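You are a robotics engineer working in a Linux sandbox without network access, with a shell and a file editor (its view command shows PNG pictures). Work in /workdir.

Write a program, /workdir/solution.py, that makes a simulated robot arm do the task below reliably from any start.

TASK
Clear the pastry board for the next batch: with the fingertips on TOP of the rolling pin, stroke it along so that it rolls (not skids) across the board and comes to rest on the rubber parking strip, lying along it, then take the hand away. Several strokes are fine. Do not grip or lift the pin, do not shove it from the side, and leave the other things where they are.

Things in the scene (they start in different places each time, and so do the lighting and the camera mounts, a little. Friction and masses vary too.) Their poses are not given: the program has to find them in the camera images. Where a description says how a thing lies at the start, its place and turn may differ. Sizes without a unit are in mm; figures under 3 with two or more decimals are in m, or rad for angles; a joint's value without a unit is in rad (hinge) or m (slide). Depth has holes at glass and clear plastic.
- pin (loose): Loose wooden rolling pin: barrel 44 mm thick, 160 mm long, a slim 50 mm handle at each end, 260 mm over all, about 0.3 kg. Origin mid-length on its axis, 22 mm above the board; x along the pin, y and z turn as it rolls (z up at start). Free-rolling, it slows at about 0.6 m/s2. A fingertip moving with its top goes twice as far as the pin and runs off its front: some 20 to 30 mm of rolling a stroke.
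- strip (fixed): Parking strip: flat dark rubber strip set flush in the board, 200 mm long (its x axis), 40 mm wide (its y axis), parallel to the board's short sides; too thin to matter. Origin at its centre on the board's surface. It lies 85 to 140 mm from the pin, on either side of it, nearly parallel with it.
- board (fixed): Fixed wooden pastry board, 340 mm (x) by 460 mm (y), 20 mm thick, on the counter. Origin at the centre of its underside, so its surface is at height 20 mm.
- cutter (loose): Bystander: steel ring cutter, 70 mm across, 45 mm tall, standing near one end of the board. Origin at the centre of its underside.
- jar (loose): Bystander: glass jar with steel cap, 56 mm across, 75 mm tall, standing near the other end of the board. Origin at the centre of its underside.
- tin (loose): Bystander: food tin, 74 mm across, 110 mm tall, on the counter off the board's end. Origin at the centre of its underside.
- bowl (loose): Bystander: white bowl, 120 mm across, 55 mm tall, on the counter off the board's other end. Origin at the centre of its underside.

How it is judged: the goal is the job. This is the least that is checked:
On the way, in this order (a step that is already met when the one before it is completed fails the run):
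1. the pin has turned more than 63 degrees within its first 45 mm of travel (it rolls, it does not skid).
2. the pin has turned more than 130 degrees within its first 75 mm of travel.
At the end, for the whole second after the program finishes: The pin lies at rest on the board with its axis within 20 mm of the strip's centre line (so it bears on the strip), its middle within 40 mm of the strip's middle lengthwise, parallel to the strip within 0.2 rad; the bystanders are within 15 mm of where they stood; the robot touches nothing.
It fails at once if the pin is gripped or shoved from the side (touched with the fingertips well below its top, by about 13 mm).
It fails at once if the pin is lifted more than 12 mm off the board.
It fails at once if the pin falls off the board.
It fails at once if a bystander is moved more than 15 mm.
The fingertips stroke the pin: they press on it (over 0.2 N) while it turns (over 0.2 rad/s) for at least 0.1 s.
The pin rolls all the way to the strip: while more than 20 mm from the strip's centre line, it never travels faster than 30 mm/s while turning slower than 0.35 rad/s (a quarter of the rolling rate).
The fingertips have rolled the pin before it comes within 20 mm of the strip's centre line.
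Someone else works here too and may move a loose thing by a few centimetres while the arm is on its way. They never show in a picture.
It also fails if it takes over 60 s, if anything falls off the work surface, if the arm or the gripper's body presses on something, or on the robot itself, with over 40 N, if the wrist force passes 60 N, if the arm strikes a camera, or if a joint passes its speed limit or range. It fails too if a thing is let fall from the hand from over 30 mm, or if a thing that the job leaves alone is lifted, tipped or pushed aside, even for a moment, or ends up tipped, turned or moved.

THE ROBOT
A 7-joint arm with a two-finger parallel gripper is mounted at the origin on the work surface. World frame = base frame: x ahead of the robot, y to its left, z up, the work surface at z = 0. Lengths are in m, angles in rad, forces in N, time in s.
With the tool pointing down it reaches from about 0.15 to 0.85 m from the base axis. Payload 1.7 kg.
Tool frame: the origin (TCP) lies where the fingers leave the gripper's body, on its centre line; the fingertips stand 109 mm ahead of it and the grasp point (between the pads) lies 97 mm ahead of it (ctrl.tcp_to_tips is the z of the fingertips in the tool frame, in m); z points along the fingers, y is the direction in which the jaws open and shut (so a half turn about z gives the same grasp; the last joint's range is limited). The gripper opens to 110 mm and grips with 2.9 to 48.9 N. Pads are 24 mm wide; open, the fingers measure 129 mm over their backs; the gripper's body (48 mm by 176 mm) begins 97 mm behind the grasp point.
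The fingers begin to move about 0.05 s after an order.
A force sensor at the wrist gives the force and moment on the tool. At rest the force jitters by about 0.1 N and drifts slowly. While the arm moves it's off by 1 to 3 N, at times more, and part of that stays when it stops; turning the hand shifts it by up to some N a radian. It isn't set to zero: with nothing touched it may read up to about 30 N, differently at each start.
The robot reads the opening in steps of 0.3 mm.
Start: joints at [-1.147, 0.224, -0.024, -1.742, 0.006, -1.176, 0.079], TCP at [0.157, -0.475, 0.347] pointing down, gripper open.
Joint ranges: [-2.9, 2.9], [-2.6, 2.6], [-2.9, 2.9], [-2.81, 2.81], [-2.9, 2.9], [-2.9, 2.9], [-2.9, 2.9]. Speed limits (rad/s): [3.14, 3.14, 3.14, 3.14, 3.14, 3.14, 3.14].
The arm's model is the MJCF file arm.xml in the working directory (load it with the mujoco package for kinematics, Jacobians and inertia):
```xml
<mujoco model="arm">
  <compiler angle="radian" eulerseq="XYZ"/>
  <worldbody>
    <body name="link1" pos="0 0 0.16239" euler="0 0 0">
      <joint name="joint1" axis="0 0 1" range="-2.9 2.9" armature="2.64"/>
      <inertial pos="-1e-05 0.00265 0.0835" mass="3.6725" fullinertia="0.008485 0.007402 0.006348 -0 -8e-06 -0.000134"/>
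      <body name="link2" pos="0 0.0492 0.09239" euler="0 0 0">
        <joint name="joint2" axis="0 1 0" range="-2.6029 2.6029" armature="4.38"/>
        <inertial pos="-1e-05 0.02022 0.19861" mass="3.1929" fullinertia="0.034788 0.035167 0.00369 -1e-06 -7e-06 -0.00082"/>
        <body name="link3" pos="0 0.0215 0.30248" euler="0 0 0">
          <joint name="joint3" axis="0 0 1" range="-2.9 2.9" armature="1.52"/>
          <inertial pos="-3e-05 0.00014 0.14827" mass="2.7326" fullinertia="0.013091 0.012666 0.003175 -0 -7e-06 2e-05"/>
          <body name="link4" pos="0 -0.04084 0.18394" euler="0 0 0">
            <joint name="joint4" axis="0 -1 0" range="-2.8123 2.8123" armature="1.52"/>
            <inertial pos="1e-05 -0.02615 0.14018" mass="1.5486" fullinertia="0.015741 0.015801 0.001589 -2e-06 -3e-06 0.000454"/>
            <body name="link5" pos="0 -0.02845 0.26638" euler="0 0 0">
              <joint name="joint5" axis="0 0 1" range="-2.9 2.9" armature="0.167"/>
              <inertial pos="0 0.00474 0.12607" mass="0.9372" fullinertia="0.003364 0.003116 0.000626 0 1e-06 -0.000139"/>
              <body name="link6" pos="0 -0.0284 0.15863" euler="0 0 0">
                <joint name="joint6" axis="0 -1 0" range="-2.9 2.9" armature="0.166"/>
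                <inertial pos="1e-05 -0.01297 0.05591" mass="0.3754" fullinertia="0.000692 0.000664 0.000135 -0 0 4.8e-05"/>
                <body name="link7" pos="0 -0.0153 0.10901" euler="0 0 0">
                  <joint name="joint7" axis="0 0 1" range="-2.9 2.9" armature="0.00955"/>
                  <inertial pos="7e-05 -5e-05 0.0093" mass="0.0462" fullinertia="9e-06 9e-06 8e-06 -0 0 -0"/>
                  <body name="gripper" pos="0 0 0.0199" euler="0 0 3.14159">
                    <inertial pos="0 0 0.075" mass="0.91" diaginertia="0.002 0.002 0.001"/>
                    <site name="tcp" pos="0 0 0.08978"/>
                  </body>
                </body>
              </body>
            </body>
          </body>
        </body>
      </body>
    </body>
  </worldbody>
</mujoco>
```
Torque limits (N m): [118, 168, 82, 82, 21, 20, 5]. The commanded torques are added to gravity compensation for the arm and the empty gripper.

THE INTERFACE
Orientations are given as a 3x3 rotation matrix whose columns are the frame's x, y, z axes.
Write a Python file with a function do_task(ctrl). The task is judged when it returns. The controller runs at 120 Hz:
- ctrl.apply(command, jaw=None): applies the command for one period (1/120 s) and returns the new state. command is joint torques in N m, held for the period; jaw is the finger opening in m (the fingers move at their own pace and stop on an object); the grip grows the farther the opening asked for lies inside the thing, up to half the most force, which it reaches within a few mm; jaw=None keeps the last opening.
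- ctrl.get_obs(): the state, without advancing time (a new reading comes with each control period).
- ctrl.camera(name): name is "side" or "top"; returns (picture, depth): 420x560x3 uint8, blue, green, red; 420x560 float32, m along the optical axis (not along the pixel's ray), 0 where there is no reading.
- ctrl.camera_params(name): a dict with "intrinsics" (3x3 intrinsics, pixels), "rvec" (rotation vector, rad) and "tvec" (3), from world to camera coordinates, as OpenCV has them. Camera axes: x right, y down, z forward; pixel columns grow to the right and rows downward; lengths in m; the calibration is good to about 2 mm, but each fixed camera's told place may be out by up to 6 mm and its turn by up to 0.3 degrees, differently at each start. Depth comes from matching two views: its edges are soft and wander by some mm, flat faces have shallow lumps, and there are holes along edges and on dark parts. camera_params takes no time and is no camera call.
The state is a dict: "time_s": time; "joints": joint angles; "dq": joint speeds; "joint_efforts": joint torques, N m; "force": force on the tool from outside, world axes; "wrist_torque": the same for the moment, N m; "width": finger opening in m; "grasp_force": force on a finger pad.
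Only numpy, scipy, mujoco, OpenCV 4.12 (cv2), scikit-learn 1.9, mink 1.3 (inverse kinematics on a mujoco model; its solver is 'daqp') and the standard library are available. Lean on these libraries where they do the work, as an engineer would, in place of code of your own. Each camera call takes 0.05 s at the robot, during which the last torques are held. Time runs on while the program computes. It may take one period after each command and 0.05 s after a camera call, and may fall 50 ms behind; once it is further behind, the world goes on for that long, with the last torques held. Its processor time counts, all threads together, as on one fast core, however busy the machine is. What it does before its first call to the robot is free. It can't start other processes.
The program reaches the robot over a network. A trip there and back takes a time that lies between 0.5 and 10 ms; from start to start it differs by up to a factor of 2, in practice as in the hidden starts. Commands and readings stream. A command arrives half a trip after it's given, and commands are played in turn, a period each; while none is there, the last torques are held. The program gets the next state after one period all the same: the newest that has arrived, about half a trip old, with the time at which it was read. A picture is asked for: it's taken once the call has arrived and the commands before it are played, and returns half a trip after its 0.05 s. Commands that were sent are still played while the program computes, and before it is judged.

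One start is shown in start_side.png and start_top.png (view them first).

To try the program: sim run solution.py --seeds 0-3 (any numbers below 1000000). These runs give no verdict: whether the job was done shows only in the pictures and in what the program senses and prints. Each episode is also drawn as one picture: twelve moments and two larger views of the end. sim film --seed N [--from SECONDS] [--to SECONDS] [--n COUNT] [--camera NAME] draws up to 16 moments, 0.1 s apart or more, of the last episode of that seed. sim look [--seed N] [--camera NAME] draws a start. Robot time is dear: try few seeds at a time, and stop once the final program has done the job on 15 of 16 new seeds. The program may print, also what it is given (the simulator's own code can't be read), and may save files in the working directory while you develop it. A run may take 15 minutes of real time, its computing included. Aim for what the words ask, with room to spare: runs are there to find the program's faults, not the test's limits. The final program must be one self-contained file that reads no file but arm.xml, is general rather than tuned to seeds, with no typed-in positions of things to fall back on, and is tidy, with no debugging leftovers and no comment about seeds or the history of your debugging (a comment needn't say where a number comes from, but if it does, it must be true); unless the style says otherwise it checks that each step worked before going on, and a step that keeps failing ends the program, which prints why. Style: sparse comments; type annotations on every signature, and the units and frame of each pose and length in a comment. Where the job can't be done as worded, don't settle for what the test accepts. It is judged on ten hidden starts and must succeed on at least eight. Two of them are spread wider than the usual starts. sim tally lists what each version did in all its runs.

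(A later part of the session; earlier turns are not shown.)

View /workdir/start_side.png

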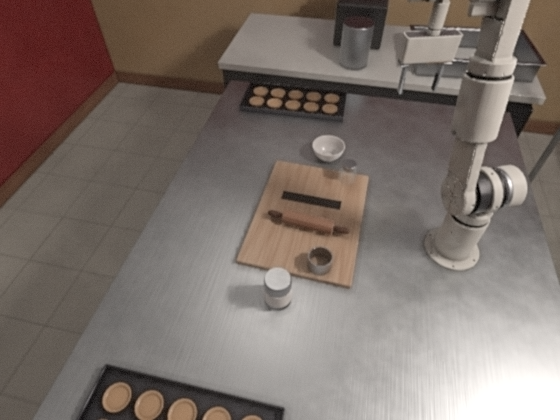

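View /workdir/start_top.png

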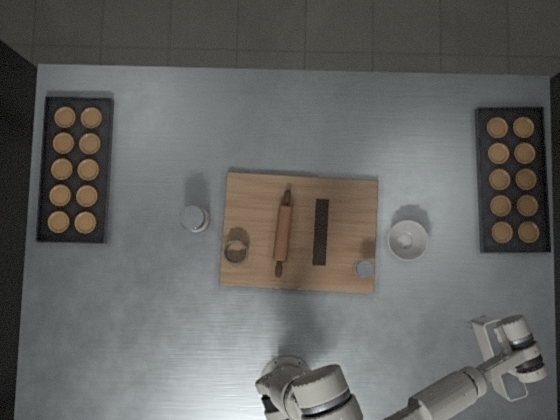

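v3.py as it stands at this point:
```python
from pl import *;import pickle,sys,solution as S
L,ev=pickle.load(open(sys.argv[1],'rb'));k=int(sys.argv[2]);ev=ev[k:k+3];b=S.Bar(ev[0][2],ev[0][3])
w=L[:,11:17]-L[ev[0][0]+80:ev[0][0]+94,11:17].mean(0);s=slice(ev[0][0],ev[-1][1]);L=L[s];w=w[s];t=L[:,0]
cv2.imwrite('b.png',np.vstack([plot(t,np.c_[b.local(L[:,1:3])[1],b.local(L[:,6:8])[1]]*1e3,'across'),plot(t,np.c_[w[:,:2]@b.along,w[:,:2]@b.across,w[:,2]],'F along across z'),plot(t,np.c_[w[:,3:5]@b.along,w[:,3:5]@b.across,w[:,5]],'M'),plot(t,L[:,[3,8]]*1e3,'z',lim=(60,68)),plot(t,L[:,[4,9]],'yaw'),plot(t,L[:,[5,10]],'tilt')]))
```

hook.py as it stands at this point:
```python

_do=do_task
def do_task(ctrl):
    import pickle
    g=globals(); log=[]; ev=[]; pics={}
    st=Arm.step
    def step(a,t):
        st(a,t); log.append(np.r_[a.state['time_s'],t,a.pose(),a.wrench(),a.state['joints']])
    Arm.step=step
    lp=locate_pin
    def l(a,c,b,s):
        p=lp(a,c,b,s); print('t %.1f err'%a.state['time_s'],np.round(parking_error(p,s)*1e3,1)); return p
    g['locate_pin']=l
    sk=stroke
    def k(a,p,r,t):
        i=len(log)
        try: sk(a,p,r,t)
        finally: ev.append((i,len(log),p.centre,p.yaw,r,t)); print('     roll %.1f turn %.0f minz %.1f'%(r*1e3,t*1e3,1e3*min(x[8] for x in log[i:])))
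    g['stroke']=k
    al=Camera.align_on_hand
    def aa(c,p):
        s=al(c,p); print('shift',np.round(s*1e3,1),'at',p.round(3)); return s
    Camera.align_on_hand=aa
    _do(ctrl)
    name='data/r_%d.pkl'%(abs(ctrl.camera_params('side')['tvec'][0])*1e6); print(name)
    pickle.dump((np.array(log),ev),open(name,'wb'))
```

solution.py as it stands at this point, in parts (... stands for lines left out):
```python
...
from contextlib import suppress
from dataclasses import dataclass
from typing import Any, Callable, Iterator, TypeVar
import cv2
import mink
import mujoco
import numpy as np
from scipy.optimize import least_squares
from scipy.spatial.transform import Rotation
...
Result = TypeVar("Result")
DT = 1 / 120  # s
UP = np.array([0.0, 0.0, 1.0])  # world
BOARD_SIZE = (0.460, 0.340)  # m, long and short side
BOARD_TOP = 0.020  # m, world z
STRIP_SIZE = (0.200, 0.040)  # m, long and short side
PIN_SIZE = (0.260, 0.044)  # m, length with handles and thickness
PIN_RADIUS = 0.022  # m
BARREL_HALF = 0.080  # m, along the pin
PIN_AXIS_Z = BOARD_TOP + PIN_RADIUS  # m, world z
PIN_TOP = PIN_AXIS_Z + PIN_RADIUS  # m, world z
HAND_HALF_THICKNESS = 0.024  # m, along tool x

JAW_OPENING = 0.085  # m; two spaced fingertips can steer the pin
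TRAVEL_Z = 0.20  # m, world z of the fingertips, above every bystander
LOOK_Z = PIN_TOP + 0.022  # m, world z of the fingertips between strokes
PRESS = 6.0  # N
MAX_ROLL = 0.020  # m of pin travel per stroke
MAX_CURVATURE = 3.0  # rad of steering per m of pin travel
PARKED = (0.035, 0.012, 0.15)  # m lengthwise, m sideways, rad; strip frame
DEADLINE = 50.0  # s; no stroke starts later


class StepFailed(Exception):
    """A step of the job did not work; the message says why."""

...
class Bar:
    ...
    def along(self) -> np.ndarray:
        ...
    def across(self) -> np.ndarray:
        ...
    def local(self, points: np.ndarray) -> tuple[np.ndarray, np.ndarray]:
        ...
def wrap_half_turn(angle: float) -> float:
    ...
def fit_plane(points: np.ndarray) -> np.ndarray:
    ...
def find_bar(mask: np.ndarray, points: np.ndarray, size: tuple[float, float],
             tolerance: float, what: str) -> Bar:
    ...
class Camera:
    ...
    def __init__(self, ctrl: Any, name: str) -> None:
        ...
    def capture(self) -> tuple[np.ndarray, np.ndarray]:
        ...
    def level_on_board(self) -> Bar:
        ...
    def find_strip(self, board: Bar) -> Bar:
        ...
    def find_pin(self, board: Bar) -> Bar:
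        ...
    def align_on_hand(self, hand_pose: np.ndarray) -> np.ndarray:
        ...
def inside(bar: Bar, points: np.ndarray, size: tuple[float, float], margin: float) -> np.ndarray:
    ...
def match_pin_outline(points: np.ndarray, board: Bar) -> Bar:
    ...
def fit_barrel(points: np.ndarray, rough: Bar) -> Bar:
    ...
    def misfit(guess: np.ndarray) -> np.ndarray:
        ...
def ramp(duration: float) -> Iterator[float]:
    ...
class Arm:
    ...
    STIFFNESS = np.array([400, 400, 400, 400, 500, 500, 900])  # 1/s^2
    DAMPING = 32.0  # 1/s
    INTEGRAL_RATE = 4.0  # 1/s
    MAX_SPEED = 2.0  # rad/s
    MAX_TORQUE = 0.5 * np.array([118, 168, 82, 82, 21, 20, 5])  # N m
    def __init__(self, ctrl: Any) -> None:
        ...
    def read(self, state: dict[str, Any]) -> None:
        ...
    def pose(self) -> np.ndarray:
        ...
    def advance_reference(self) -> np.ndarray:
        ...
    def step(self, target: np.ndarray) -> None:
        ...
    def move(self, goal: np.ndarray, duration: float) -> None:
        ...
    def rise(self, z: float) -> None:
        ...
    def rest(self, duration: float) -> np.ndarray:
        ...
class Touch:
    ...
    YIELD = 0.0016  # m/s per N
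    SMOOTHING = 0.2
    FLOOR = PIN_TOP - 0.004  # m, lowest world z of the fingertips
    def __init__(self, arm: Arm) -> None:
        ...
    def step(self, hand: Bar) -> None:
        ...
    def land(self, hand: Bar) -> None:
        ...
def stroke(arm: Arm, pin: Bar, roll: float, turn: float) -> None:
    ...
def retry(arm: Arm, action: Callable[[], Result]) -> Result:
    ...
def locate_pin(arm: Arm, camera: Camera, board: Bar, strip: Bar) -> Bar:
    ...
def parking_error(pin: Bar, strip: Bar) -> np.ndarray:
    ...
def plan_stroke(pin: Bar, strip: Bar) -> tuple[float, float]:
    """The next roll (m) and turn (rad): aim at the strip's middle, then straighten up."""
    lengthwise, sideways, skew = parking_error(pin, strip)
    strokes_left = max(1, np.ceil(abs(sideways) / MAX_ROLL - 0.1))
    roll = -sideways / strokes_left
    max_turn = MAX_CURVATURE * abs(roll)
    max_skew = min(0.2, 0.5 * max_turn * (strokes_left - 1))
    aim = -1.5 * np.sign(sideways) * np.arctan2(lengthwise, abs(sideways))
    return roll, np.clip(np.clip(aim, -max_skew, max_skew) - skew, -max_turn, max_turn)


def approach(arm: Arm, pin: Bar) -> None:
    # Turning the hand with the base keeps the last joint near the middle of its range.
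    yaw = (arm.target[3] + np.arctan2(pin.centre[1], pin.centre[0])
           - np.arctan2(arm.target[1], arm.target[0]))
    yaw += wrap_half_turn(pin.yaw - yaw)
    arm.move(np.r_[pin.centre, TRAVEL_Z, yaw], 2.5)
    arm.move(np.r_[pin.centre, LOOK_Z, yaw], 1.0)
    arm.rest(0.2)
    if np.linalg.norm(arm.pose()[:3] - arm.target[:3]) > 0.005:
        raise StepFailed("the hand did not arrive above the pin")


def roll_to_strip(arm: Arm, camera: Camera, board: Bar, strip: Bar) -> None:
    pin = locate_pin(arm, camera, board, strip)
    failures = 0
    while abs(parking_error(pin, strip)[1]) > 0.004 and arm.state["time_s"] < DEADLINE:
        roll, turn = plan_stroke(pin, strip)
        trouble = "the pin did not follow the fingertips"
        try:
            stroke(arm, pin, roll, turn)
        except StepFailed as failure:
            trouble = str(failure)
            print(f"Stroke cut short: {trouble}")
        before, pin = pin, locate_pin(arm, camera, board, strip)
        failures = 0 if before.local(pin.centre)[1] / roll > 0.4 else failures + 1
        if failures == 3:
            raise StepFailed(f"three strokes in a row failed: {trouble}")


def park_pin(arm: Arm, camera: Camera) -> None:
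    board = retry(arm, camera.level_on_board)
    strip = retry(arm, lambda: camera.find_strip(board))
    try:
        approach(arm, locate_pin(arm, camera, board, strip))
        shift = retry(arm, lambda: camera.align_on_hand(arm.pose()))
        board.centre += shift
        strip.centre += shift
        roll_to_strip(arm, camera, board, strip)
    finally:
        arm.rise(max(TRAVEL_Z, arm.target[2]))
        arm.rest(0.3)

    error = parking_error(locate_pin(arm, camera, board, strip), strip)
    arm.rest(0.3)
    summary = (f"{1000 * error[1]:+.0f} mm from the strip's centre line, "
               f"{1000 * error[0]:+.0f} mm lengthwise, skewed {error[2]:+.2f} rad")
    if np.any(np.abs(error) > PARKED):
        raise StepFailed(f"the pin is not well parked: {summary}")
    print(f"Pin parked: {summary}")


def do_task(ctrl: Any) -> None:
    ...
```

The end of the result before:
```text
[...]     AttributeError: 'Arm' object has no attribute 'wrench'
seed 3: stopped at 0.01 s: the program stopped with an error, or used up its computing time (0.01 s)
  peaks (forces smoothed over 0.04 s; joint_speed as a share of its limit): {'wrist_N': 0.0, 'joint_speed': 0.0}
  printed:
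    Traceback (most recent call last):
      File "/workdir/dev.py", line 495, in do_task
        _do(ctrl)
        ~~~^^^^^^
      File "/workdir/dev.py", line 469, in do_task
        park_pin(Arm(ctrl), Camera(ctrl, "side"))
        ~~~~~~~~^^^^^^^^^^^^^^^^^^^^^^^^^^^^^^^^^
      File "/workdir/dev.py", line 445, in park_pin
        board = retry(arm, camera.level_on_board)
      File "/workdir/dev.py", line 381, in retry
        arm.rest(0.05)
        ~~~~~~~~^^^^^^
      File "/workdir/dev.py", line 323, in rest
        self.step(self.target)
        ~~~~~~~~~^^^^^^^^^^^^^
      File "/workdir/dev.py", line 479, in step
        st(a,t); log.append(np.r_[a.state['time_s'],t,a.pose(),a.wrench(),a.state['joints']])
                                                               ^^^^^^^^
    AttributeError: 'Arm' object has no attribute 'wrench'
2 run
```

```bash
cd /workdir; sed -i "s/t,a.pose(),a.wrench()/t,0,a.pose(),a.data.site('tcp').xmat[7],a.state['force'],a.state['wrist_torque']/" hook.py; cat solution.py hook.py | sed 's/strip.centre += shift/strip.centre += shift+0.04*strip.along/' > dev.py; sim run dev.py --seeds 2-3; python v3.py data/r_520356.pkl 0
```

View /workdir/b.png

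```text
seed 2: ran (29.26 s)
  peaks (forces smoothed over 0.04 s; joint_speed as a share of its limit): {'wrist_N': 10.52, 'joint_speed': 0.31}
  printed:
    t 0.3 err [  8.5 115.4 -37.1]
    shift [-0.9 -3.1] at [ 0.67   0.063  0.086 -0.283]
    t 4.9 err [-32.7 115.6 -22.8]
         roll -19.3 turn 58 minz 63.6
    t 8.5 err [-29.9  95.4   0.4]
         roll -19.1 turn 57 minz 63.6
    t 12.1 err [-34.   75.1  82.6]
         roll -18.8 turn 2 minz 63.5
    t 15.6 err [-31.6  55.7  78.7]
         roll -18.6 turn -23 minz 63.5
    t 19.1 err [-30.5  36.9  56.1]
         roll -18.4 turn -28 minz 63.5
    t 22.6 err [-31.4  19.9  49.8]
         roll -19.9 turn -50 minz 63.5
    t 26.2 err [-28.   -2.6 -27.9]
    t 27.6 err [-29.5  -1.8  -9.8]
    Pin parked: -2 mm from the strip's centre line, -30 mm lengthwise, skewed -0.01 rad
    data/r_523931.pkl
seed 3: ran (32.12 s)
  peaks (forces smoothed over 0.04 s; joint_speed as a share of its limit): {'wrist_N': 8.0, 'joint_speed': 0.27}
  printed:
    t 0.3 err [-12.2 122.9  38.9]
    shift [-0.   0.3] at [0.439 0.038 0.086 0.087]
    t 5.3 err [-53.  123.5  32.1]
         roll -17.6 turn 53 minz 63.4
    t 8.8 err [-50.9 105.6  77.5]
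         roll -17.6 turn 53 minz 63.4
    t 12.1 err [-48.2  87.4 108.1]
         roll -17.5 turn -3 minz 63.3
    t 15.5 err [-44.8  69.9 101.6]
         roll -17.5 turn -23 minz 63.3
    t 18.9 err [-45.2  50.7 110.6]
         roll -16.9 turn -51 minz 63.3
    t 22.3 err [-43.8  33.6  71.5]
         roll -16.8 turn -46 minz 63.4
    t 25.7 err [-42.1  16.2  42.4]
         roll -16.2 turn -42 minz 63.4
    t 29.0 err [-41.9   1.1   4. ]
    t 30.5 err [-40.4   1.1 -11.6]
    Stopped: the pin is not well parked: +1 mm from the strip's centre line, -40 mm lengthwise, skewed -0.01 rad
    data/r_520356.pkl
seed 2 drawn, picture: /workdir/pics/film_18_2.png
seed 3 drawn, picture: /workdir/pics/film_18_3.png
2 run
```

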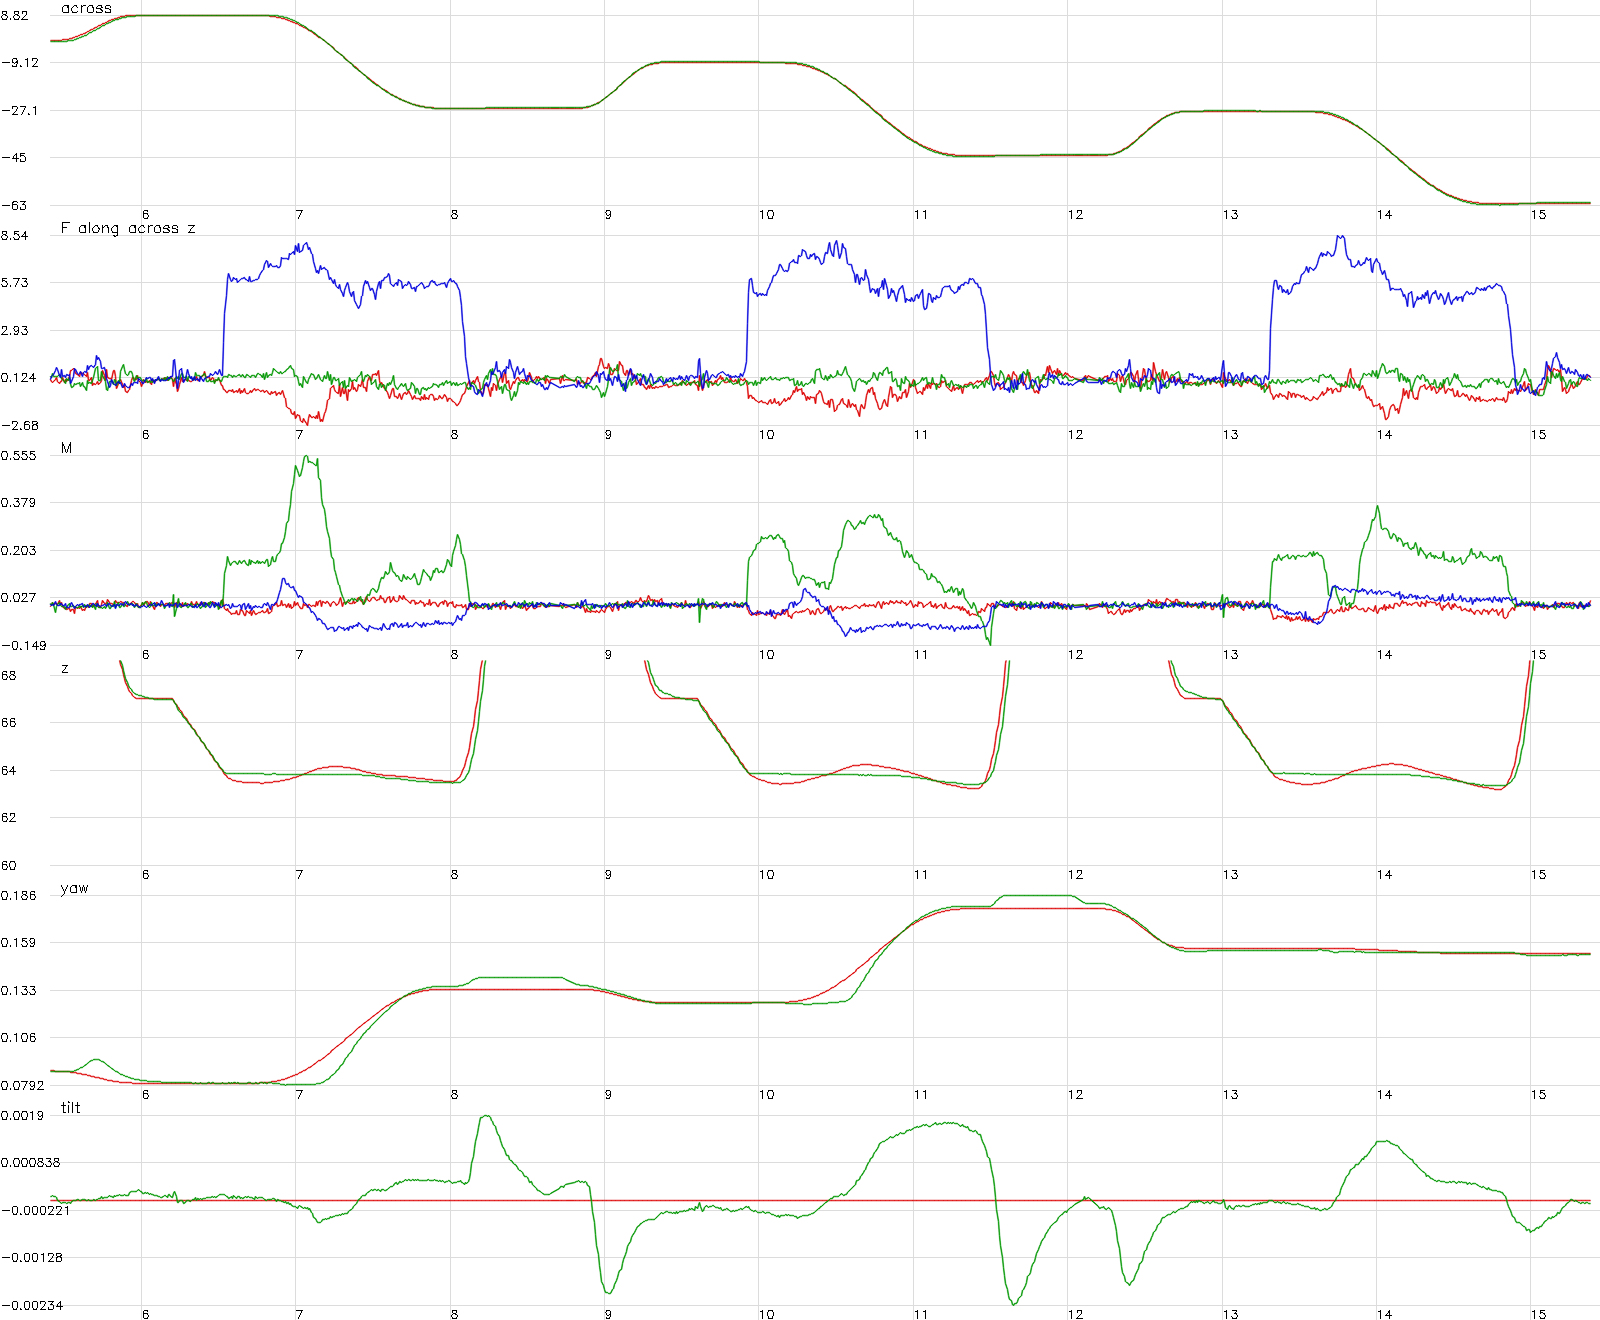

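```bash
cd /workdir; python - <<'E'
s=open('solution.py').read()
def R(a,b):
    global s
    assert a in s,a
    s=s.replace(a,b)
R("MAX_CURVATURE = 3.0","MAX_CURVATURE = 4.0")
R('''    max_skew = min(0.2, 0.5 * max_turn * (strokes_left - 1))
    aim = -1.5 * np.sign(sideways) * np.arctan2(lengthwise, abs(sideways))
''','''    max_skew = min(0.2, 0.7 * max_turn * (strokes_left - 1))
    excess = lengthwise - np.clip(lengthwise, -LENGTHWISE_SLACK, LENGTHWISE_SLACK)
    aim = -1.5 * np.sign(sideways) * np.arctan2(excess, abs(sideways))
''')
R("PARKED = (","SIDEWAYS_SLACK = 0.004  # m, strip frame; a smaller error needs no stroke\nLENGTHWISE_SLACK = 0.010  # m, strip frame; a smaller error needs no steering\nPARKED = (")
R("> 0.004 and arm","> SIDEWAYS_SLACK and arm")
R('''        failures = 0 if before.local(pin.centre)[1] / roll > 0.4 else failures + 1
''','''        rolled = abs(before.local(pin.centre)[1] / roll - 1) < 0.6
        failures = 0 if rolled else failures + 1
''')
R("the pin did not follow the fingertips","the pin did not roll with the fingertips")
R("    yaw += wrap_half_turn","    yaw += wrap_half_turn")
R("    # Turning the hand with the base keeps the last joint near the middle of its range.\n",'''    """Hover over the pin with the fingertips in line with it."""
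    # Of the two headings that fit, take the one that turns the last joint least.
''')
open('solution.py','w').write(s)
E
cat solution.py hook.py | sed 's/strip.centre += shift/strip.centre += shift-0.04*strip.along/; s/try: sk(a,p,r,t)/try: sk(a,Bar(p.centre+p.across*np.sign(r)*{0:-.03,2:.025,4:-.012}.get(len(ev),0),p.yaw),r,t)/' > dev.py; sim run dev.py --seeds 5-6
```

```text
seed 5: ran (33.55 s)
  peaks (forces smoothed over 0.04 s; joint_speed as a share of its limit): {'wrist_N': 8.59, 'joint_speed': 0.29}
  printed:
    t 0.3 err [ -1.  -97.4 -28. ]
    shift [-0.2 -1.3] at [ 0.446  0.021  0.086 -0.162]
    t 5.0 err [ 40.6 -97.8 -31.4]
         roll 19.6 turn 78 minz 59.9
    Stroke cut short: the fingertips are not on top of the pin
    t 7.4 err [ 40.9 -97.9 -21.8]
         roll 19.6 turn 78 minz 63.4
    t 10.9 err [ 41.  -79.1  17.9]
         roll 19.8 turn 79 minz 59.9
    Stroke cut short: the fingertips are not on top of the pin
    t 13.9 err [ 41.6 -73.   16.5]
         roll 18.2 turn 73 minz 63.4
    t 17.4 err [ 39.7 -54.5  85.6]
         roll 18.2 turn 16 minz 60.0
    Stroke cut short: the fingertips are not on top of the pin
    t 20.1 err [ 39.7 -54.   92.3]
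         roll 18.0 turn 8 minz 63.5
    t 23.6 err [ 37.3 -35.5  87.1]
         roll 17.7 turn -37 minz 63.5
    t 27.0 err [ 37.8 -16.7  74.1]
         roll 16.7 turn -67 minz 63.6
    t 30.4 err [37.4  0.1 15.8]
    t 31.9 err [38.   0.1 20.5]
    Stopped: the pin is not well parked: +0 mm from the strip's centre line, +38 mm lengthwise, skewed +0.02 rad
    data/r_514300.pkl
seed 6: ran (34.3 s)
  peaks (forces smoothed over 0.04 s; joint_speed as a share of its limit): {'wrist_N': 13.53, 'joint_speed': 0.36}
  printed:
    t 0.3 err [  -3.3 -123.8   48.2]
    shift [-0.1 -3.7] at [ 0.525 -0.114  0.086  3.114]
    t 4.3 err [  35.  -124.3   39. ]
         roll 17.8 turn 71 minz 59.9
    Stroke cut short: the fingertips are not on top of the pin
    t 6.8 err [  34.6 -123.4   45.9]
         roll 17.6 turn 71 minz 63.3
    t 10.2 err [  33.7 -106.1  127.4]
         roll 17.7 turn 71 minz 59.9
    Stroke cut short: the fingertips are not on top of the pin
    t 13.1 err [  31.8 -101.2  135.6]
         roll 20.2 turn 64 minz 63.3
    t 16.7 err [ 23.5 -80.4 181.5]
         roll 20.1 turn -13 minz 60.1
    t 20.6 err [ 22.6 -60.  147. ]
         roll 20.0 turn -35 minz 63.3
    t 24.2 err [ 21.4 -40.8 158.3]
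         roll 20.4 turn -82 minz 63.3
    t 27.7 err [ 19.8 -19.9  59. ]
         roll 19.9 turn -59 minz 63.2
    t 31.2 err [18.7  0.6 10.3]
    t 32.6 err [17.9  0.3  5.7]
    Pin parked: +0 mm from the strip's centre line, +18 mm lengthwise, skewed +0.01 rad
    data/r_530342.pkl
seed 5 drawn, picture: /workdir/pics/film_20_5.png
seed 6 drawn, picture: /workdir/pics/film_20_6.png
2 run
```

```bash
cd /workdir; sed -n 1,48p solution.py; sed -n '/^class Arm/,$p' solution.py; awk 'length>100' solution.py; sim run solution.py --seeds 100-105
```

```text
"""Roll a rolling pin onto its parking strip with fingertip strokes along its top.

Units are m, rad, s and N. Poses are in the world (robot base) frame unless noted.
"""
from contextlib import suppress
from dataclasses import dataclass
from typing import Any, Callable, Iterator, TypeVar

import cv2
import mink
import mujoco
import numpy as np
from scipy.optimize import least_squares
from scipy.spatial.transform import Rotation

cv2.setNumThreads(1)

Result = TypeVar("Result")

DT = 1 / 120  # s
UP = np.array([0.0, 0.0, 1.0])  # world

BOARD_SIZE = (0.460, 0.340)  # m, long and short side
BOARD_TOP = 0.020  # m, world z
STRIP_SIZE = (0.200, 0.040)  # m, long and short side
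PIN_SIZE = (0.260, 0.044)  # m, length with handles and thickness
PIN_RADIUS = 0.022  # m
BARREL_HALF = 0.080  # m, along the pin
PIN_AXIS_Z = BOARD_TOP + PIN_RADIUS  # m, world z
PIN_TOP = PIN_AXIS_Z + PIN_RADIUS  # m, world z
HAND_HALF_THICKNESS = 0.024  # m, along tool x

JAW_OPENING = 0.085  # m; two spaced fingertips can steer the pin
TRAVEL_Z = 0.20  # m, world z of the fingertips, above every bystander
LOOK_Z = PIN_TOP + 0.022  # m, world z of the fingertips between strokes
PRESS = 6.0  # N
MAX_ROLL = 0.020  # m of pin travel per stroke
MAX_CURVATURE = 4.0  # rad of steering per m of pin travel
SIDEWAYS_SLACK = 0.004  # m, strip frame; a smaller error needs no stroke
LENGTHWISE_SLACK = 0.010  # m, strip frame; a smaller error needs no steering
PARKED = (0.035, 0.012, 0.15)  # m lengthwise, m sideways, rad; strip frame
DEADLINE = 50.0  # s; no stroke starts later


class StepFailed(Exception):
    """A step of the job did not work; the message says why."""


class Arm:
    """Torque servo for the downward-pointing hand.

    A hand pose is (x, y, z, yaw): the point between the fingertips (m, world) and the
    heading of the line through them (rad from world x).
    """

    STIFFNESS = np.array([400, 400, 400, 400, 500, 500, 900])  # 1/s^2
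    DAMPING = 32.0  # 1/s
    INTEGRAL_RATE = 4.0  # 1/s
    MAX_SPEED = 2.0  # rad/s
    MAX_TORQUE = 0.5 * np.array([118, 168, 82, 82, 21, 20, 5])  # N m

    def __init__(self, ctrl: Any) -> None:
        self.ctrl = ctrl
        self.model = mujoco.MjModel.from_xml_path("arm.xml")
        self.data = mujoco.MjData(self.model)
        self.integral = np.zeros(7)  # rad
        self.speed = np.zeros(7)  # rad/s, of the joint reference
        self.read(ctrl.get_obs())
        self.target = self.pose()
        self.reference = mink.Configuration(self.model, self.data.qpos.copy())
        self.hand_task = mink.FrameTask("tcp", "site", position_cost=1.0, orientation_cost=0.5)
        self.elbow_task = mink.PostureTask(self.model, cost=np.array([0, 0, 1e-2, 0, 0, 0, 0]))
        self.elbow_task.set_target_from_configuration(self.reference)
        self.advance_reference()

    def read(self, state: dict[str, Any]) -> None:
        self.state = state
        self.data.qpos[:] = state["joints"]
        mujoco.mj_forward(self.model, self.data)

    def pose(self) -> np.ndarray:
        site = self.data.site("tcp")
        _, jaws, fingers = site.xmat.reshape(3, 3).T
        tips = site.xpos + self.ctrl.tcp_to_tips * fingers
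        return np.r_[tips, np.arctan2(jaws[1], jaws[0])]

    def advance_reference(self) -> np.ndarray:
        """Bring the joint reference to the target pose; returns its speed (rad/s)."""
        axes = Rotation.from_euler("ZX", [self.target[3] + np.pi / 2, np.pi]).as_matrix()
        self.hand_task.set_target(mink.SE3.from_rotation_and_translation(
            mink.SO3.from_matrix(axes), self.target[:3] - self.ctrl.tcp_to_tips * axes[:, 2]))
        speed = mink.solve_ik(self.reference, [self.hand_task, self.elbow_task], DT, "daqp", 1e-4)
        speed /= max(1.0, np.abs(speed).max() / self.MAX_SPEED)
        self.reference.integrate_inplace(speed, DT)
        return speed

    def step(self, target: np.ndarray) -> None:
        """Servo towards the target hand pose for one period."""
        self.target = target.copy()
        error = self.reference.q - self.state["joints"]
        speed = self.advance_reference()
        acceleration = np.clip((speed - self.speed) / DT, -4.0, 4.0)
        self.speed = speed
        self.integral = np.clip(self.integral + self.INTEGRAL_RATE * error * DT, -0.05, 0.05)
        wanted = (acceleration + self.STIFFNESS * (error + self.integral)
                  + self.DAMPING * (speed - self.state["dq"]))
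        torque = np.zeros(7)
        mujoco.mj_mulM(self.model, self.data, torque, wanted)
        self.read(self.ctrl.apply(np.clip(torque, -self.MAX_TORQUE, self.MAX_TORQUE), JAW_OPENING))

    def move(self, goal: np.ndarray, duration: float) -> None:
        """Go straight to the goal hand pose in duration (s), or longer if it is far."""
        start = self.target
        duration = max(duration, 2.8 * np.sqrt(np.linalg.norm(goal[:3] - start[:3])),
                       1.2 * abs(goal[3] - start[3]))
        for progress in ramp(duration):
            self.step(start + progress * (goal - start))

    def rise(self, z: float) -> None:
        """Lift the fingertips straight up to world height z (m)."""
        self.move(np.r_[self.target[:2], z, self.target[3]], 0.6)

    def rest(self, duration: float) -> np.ndarray:
        """Hold still for duration (s); returns the mean force (N, world) of its second half."""
        readings = []
        for _ in ramp(duration):
            self.step(self.target)
            readings.append(self.state["force"])
        return np.mean(readings[len(readings) // 2:], axis=0)


class Touch:
    """Keeps the fingertips pressed on the pin by yielding in height."""

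    YIELD = 0.0016  # m/s per N
    SMOOTHING = 0.2
    FLOOR = PIN_TOP - 0.004  # m, lowest world z of the fingertips

    def __init__(self, arm: Arm) -> None:
        self.arm = arm
        self.offset = arm.rest(0.2)
        self.force = np.zeros(3)  # N, world axes

    def step(self, hand: Bar) -> None:
        """Press for one period with the line through the fingertips at the given pose."""
        self.force += self.SMOOTHING * (self.arm.state["force"] - self.offset - self.force)
        if np.linalg.norm(self.force) > 4 * PRESS:
            raise StepFailed("the fingertips met too much resistance")
        if self.arm.pose()[2] < self.FLOOR:
            raise StepFailed("the fingertips are not on top of the pin")
        z = self.arm.target[2] + self.YIELD * (self.force[2] - PRESS) * DT
        self.arm.step(np.r_[hand.centre, z, hand.yaw])

    def land(self, hand: Bar) -> None:
        pressed = 0.0  # s
        for _ in ramp(2.0):
            self.step(hand)
            pressed = pressed + DT if self.force[2] > 0.7 * PRESS else 0.0
            if pressed > 0.1:
                return
        raise StepFailed("the fingertips did not settle on the pin")


def stroke(arm: Arm, pin: Bar, roll: float, turn: float) -> None:
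    """Roll the pin by roll (m, along pin.across) while steering it by turn (rad about world z).

    The fingertips go twice as far as the pin, from just behind its crest to just ahead of it.
    """
    yaw = arm.target[3] + wrap_half_turn(pin.yaw - arm.target[3])
    start = pin.centre - roll / 2 * pin.across  # m, world xy
    sweep = 2 * roll * Bar(start, pin.yaw + turn / 2).across  # m, world xy
    arm.move(np.r_[start, PIN_TOP + 0.003, yaw], 0.6)
    touch = Touch(arm)
    try:
        touch.land(Bar(start, yaw))
        for progress in ramp(0.6 + 0.8 * abs(roll) / MAX_ROLL):
            touch.step(Bar(start + progress * sweep, yaw + progress * turn))
    finally:
        arm.rise(LOOK_Z)


def retry(arm: Arm, action: Callable[[], Result]) -> Result:
    """Run a camera step with the arm at rest, and let its fourth failure through."""
    for _ in range(3):
        arm.rest(0.05)
        with suppress(StepFailed):
            return action()
    return action()


def locate_pin(arm: Arm, camera: Camera, board: Bar, strip: Bar) -> Bar:
    """The pin's pose from two pictures that agree, with its yaw taken nearest the strip's."""
    last = None
    for _ in range(8):
        pin = retry(arm, lambda: camera.find_pin(board))
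        pin.yaw = strip.yaw + wrap_half_turn(pin.yaw - strip.yaw)
        if last is not None and abs(last.local(pin.centre)[1]) < 0.003:
            return Bar((pin.centre + last.centre) / 2, (pin.yaw + last.yaw) / 2)
        last = pin
    raise StepFailed("the pin does not lie still")


def parking_error(pin: Bar, strip: Bar) -> np.ndarray:
    """The pin in the strip's frame: lengthwise (m), sideways (m) and skew (rad)."""
    return np.r_[strip.local(pin.centre), pin.yaw - strip.yaw]


def plan_stroke(pin: Bar, strip: Bar) -> tuple[float, float]:
    """The next roll (m) and turn (rad): aim at the strip's middle, then straighten up."""
    lengthwise, sideways, skew = parking_error(pin, strip)
    strokes_left = max(1, np.ceil(abs(sideways) / MAX_ROLL - 0.1))
    roll = -sideways / strokes_left
    max_turn = MAX_CURVATURE * abs(roll)
    max_skew = min(0.2, 0.7 * max_turn * (strokes_left - 1))
    excess = lengthwise - np.clip(lengthwise, -LENGTHWISE_SLACK, LENGTHWISE_SLACK)
    aim = -1.5 * np.sign(sideways) * np.arctan2(excess, abs(sideways))
    return roll, np.clip(np.clip(aim, -max_skew, max_skew) - skew, -max_turn, max_turn)


def approach(arm: Arm, pin: Bar) -> None:
    """Hover over the pin with the fingertips in line with it."""
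    # Of the two headings that fit, take the one that turns the last joint least.
    yaw = (arm.target[3] + np.arctan2(pin.centre[1], pin.centre[0])
           - np.arctan2(arm.target[1], arm.target[0]))
    yaw += wrap_half_turn(pin.yaw - yaw)
    arm.move(np.r_[pin.centre, TRAVEL_Z, yaw], 2.5)
    arm.move(np.r_[pin.centre, LOOK_Z, yaw], 1.0)
    arm.rest(0.2)
    if np.linalg.norm(arm.pose()[:3] - arm.target[:3]) > 0.005:
        raise StepFailed("the hand did not arrive above the pin")


def roll_to_strip(arm: Arm, camera: Camera, board: Bar, strip: Bar) -> None:
    pin = locate_pin(arm, camera, board, strip)
    failures = 0
    while abs(parking_error(pin, strip)[1]) > SIDEWAYS_SLACK and arm.state["time_s"] < DEADLINE:
        roll, turn = plan_stroke(pin, strip)
        trouble = "the pin did not roll with the fingertips"
        try:
            stroke(arm, pin, roll, turn)
        except StepFailed as failure:
            trouble = str(failure)
            print(f"Stroke cut short: {trouble}")
        before, pin = pin, locate_pin(arm, camera, board, strip)
        rolled = abs(before.local(pin.centre)[1] / roll - 1) < 0.6
        failures = 0 if rolled else failures + 1
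        if failures == 3:
            raise StepFailed(f"three strokes in a row failed: {trouble}")


def park_pin(arm: Arm, camera: Camera) -> None:
    board = retry(arm, camera.level_on_board)
    strip = retry(arm, lambda: camera.find_strip(board))
    try:
        approach(arm, locate_pin(arm, camera, board, strip))
        shift = retry(arm, lambda: camera.align_on_hand(arm.pose()))
        board.centre += shift
        strip.centre += shift
        roll_to_strip(arm, camera, board, strip)
    finally:
        arm.rise(max(TRAVEL_Z, arm.target[2]))
        arm.rest(0.3)

    error = parking_error(locate_pin(arm, camera, board, strip), strip)
    arm.rest(0.3)
    summary = (f"{1000 * error[1]:+.0f} mm from the strip's centre line, "
               f"{1000 * error[0]:+.0f} mm lengthwise, skewed {error[2]:+.2f} rad")
    if np.any(np.abs(error) > PARKED):
        raise StepFailed(f"the pin is not well parked: {summary}")
    print(f"Pin parked: {summary}")


def do_task(ctrl: Any) -> None:
    try:
        # The side camera still sees the pin when the hand is above it.
        park_pin(Arm(ctrl), Camera(ctrl, "side"))
    except StepFailed as failure:
        print(f"Stopped: {failure}")
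seed 100: ran (29.46 s)
  peaks (forces smoothed over 0.04 s; joint_speed as a share of its limit): {'wrist_N': 9.58, 'joint_speed': 0.27}
  printed:
    Pin parked: +0 mm from the strip's centre line, -3 mm lengthwise, skewed +0.01 rad
seed 101: ran (32.88 s)
  peaks (forces smoothed over 0.04 s; joint_speed as a share of its limit): {'wrist_N': 10.59, 'joint_speed': 0.31}
  printed:
    Pin parked: -1 mm from the strip's centre line, -9 mm lengthwise, skewed +0.01 rad
seed 102: ran (29.7 s)
  peaks (forces smoothed over 0.04 s; joint_speed as a share of its limit): {'wrist_N': 10.42, 'joint_speed': 0.35}
  printed:
    Pin parked: -1 mm from the strip's centre line, -10 mm lengthwise, skewed +0.01 rad
seed 103: ran (28.06 s)
  peaks (forces smoothed over 0.04 s; joint_speed as a share of its limit): {'wrist_N': 10.02, 'joint_speed': 0.27}
  printed:
    Pin parked: +0 mm from the strip's centre line, -11 mm lengthwise, skewed -0.00 rad
seed 104: ran (29.28 s)
  peaks (forces smoothed over 0.04 s; joint_speed as a share of its limit): {'wrist_N': 9.62, 'joint_speed': 0.27}
  printed:
    Pin parked: +0 mm from the strip's centre line, +5 mm lengthwise, skewed -0.03 rad
seed 105: ran (29.47 s)
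  peaks (forces smoothed over 0.04 s; joint_speed as a share of its limit): {'wrist_N': 10.61, 'joint_speed': 0.33}
  printed:
    Pin parked: -0 mm from the strip's centre line, -4 mm lengthwise, skewed -0.00 rad
seed 100 drawn, picture: /workdir/pics/film_26_100.png
seed 101 drawn, picture: /workdir/pics/film_26_101.png
seed 102 drawn, picture: /workdir/pics/film_26_102.png
seed 103 drawn, picture: /workdir/pics/film_26_103.png
seed 104 drawn, picture: /workdir/pics/film_26_104.png
seed 105 drawn, picture: /workdir/pics/film_26_105.png
6 run
```

```bash
cd /workdir; cat > k.py <<'E'
import numpy as np, solution as S
class C:
    tcp_to_tips=.1087
    def get_obs(s): return dict(joints=np.array([-1.147,.224,-.024,-1.742,.006,-1.176,.079]),dq=np.zeros(7),force=np.zeros(3))
    def apply(s,t,j): s.L.append(np.r_[s.a.reference.q,s.a.speed]); return dict(joints=s.a.reference.q,dq=s.a.speed,force=np.zeros(3))
for x in(.3,.5,.76):
  for y in(-.32,.32):
    for w in(-.55,0,.55):
        c=C();c.L=[];c.a=S.Arm(c)
        S.approach(c.a,S.Bar(np.array([x,y]),w));print(x,y,w,round(len(c.L)/120,1),np.abs(c.L).max(0)[:7].round(2),np.abs(c.L)[:,7:].max().round(2))
E
python k.py; cat > m.py <<'E'
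import cv2,sys,numpy as np
I=[cv2.resize(cv2.imread(f)[790:1050,740:1060],None,fx=2,fy=2,interpolation=cv2.INTER_CUBIC) for f in sys.argv[1:]]
while len(I)%3:I.append(I[0]*0)
cv2.imwrite('a.png',np.vstack([np.hstack(I[i:i+3]) for i in range(0,len(I),3)]))
E
python m.py pics/film_26_*
```

View /workdir/a.png

```text
0.3 -0.32 -0.55 3.7 [1.15 0.3  0.02 2.08 0.01 1.18 1.4 ] 0.99
0.3 -0.32 0 3.7 [1.15 0.3  0.02 2.08 0.01 1.18 0.85] 0.58
0.3 -0.32 0.55 3.7 [1.15 0.3  0.02 2.08 0.01 1.18 0.3 ] 0.55
0.3 0.32 -0.55 3.9 [1.15 0.32 0.03 2.31 0.01 1.18 0.16] 2.0
0.3 0.32 0 4.6 [1.15 0.32 0.02 2.31 0.01 1.18 0.67] 1.88
0.3 0.32 0.55 5.2 [1.15 0.32 0.02 2.31 0.01 1.18 1.22] 1.57
0.5 -0.32 -0.55 3.7 [1.15 0.55 0.02 1.76 0.02 1.18 1.61] 1.17
0.5 -0.32 0 3.7 [1.15 0.55 0.02 1.76 0.02 1.18 1.06] 0.76
0.5 -0.32 0.55 3.7 [1.15 0.55 0.02 1.76 0.02 1.18 0.51] 0.52
0.5 0.32 -0.55 3.9 [1.15 0.55 0.02 2.14 0.02 1.18 0.39] 1.77
0.5 0.32 0 4.6 [1.15 0.55 0.02 2.14 0.02 1.18 0.94] 1.42
0.5 0.32 0.55 5.2 [1.15 0.55 0.02 2.14 0.02 1.18 1.49] 1.19
0.76 -0.32 -0.55 3.9 [1.15 1.01 0.02 1.74 0.02 1.56 1.38] 1.05
0.76 -0.32 0 3.7 [1.15 1.01 0.02 1.74 0.02 1.56 1.22] 1.02
0.76 -0.32 0.55 3.7 [1.15 1.01 0.02 1.74 0.02 1.56 0.67] 1.02
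0.76 0.32 -0.55 4.0 [1.15 1.01 0.02 1.96 0.02 1.56 0.58] 1.47
0.76 0.32 0 4.6 [1.15 1.01 0.02 1.96 0.02 1.56 1.13] 1.22
0.76 0.32 0.55 4.0 [1.15 1.01 0.02 1.96 0.02 1.56 1.46] 1.47
```

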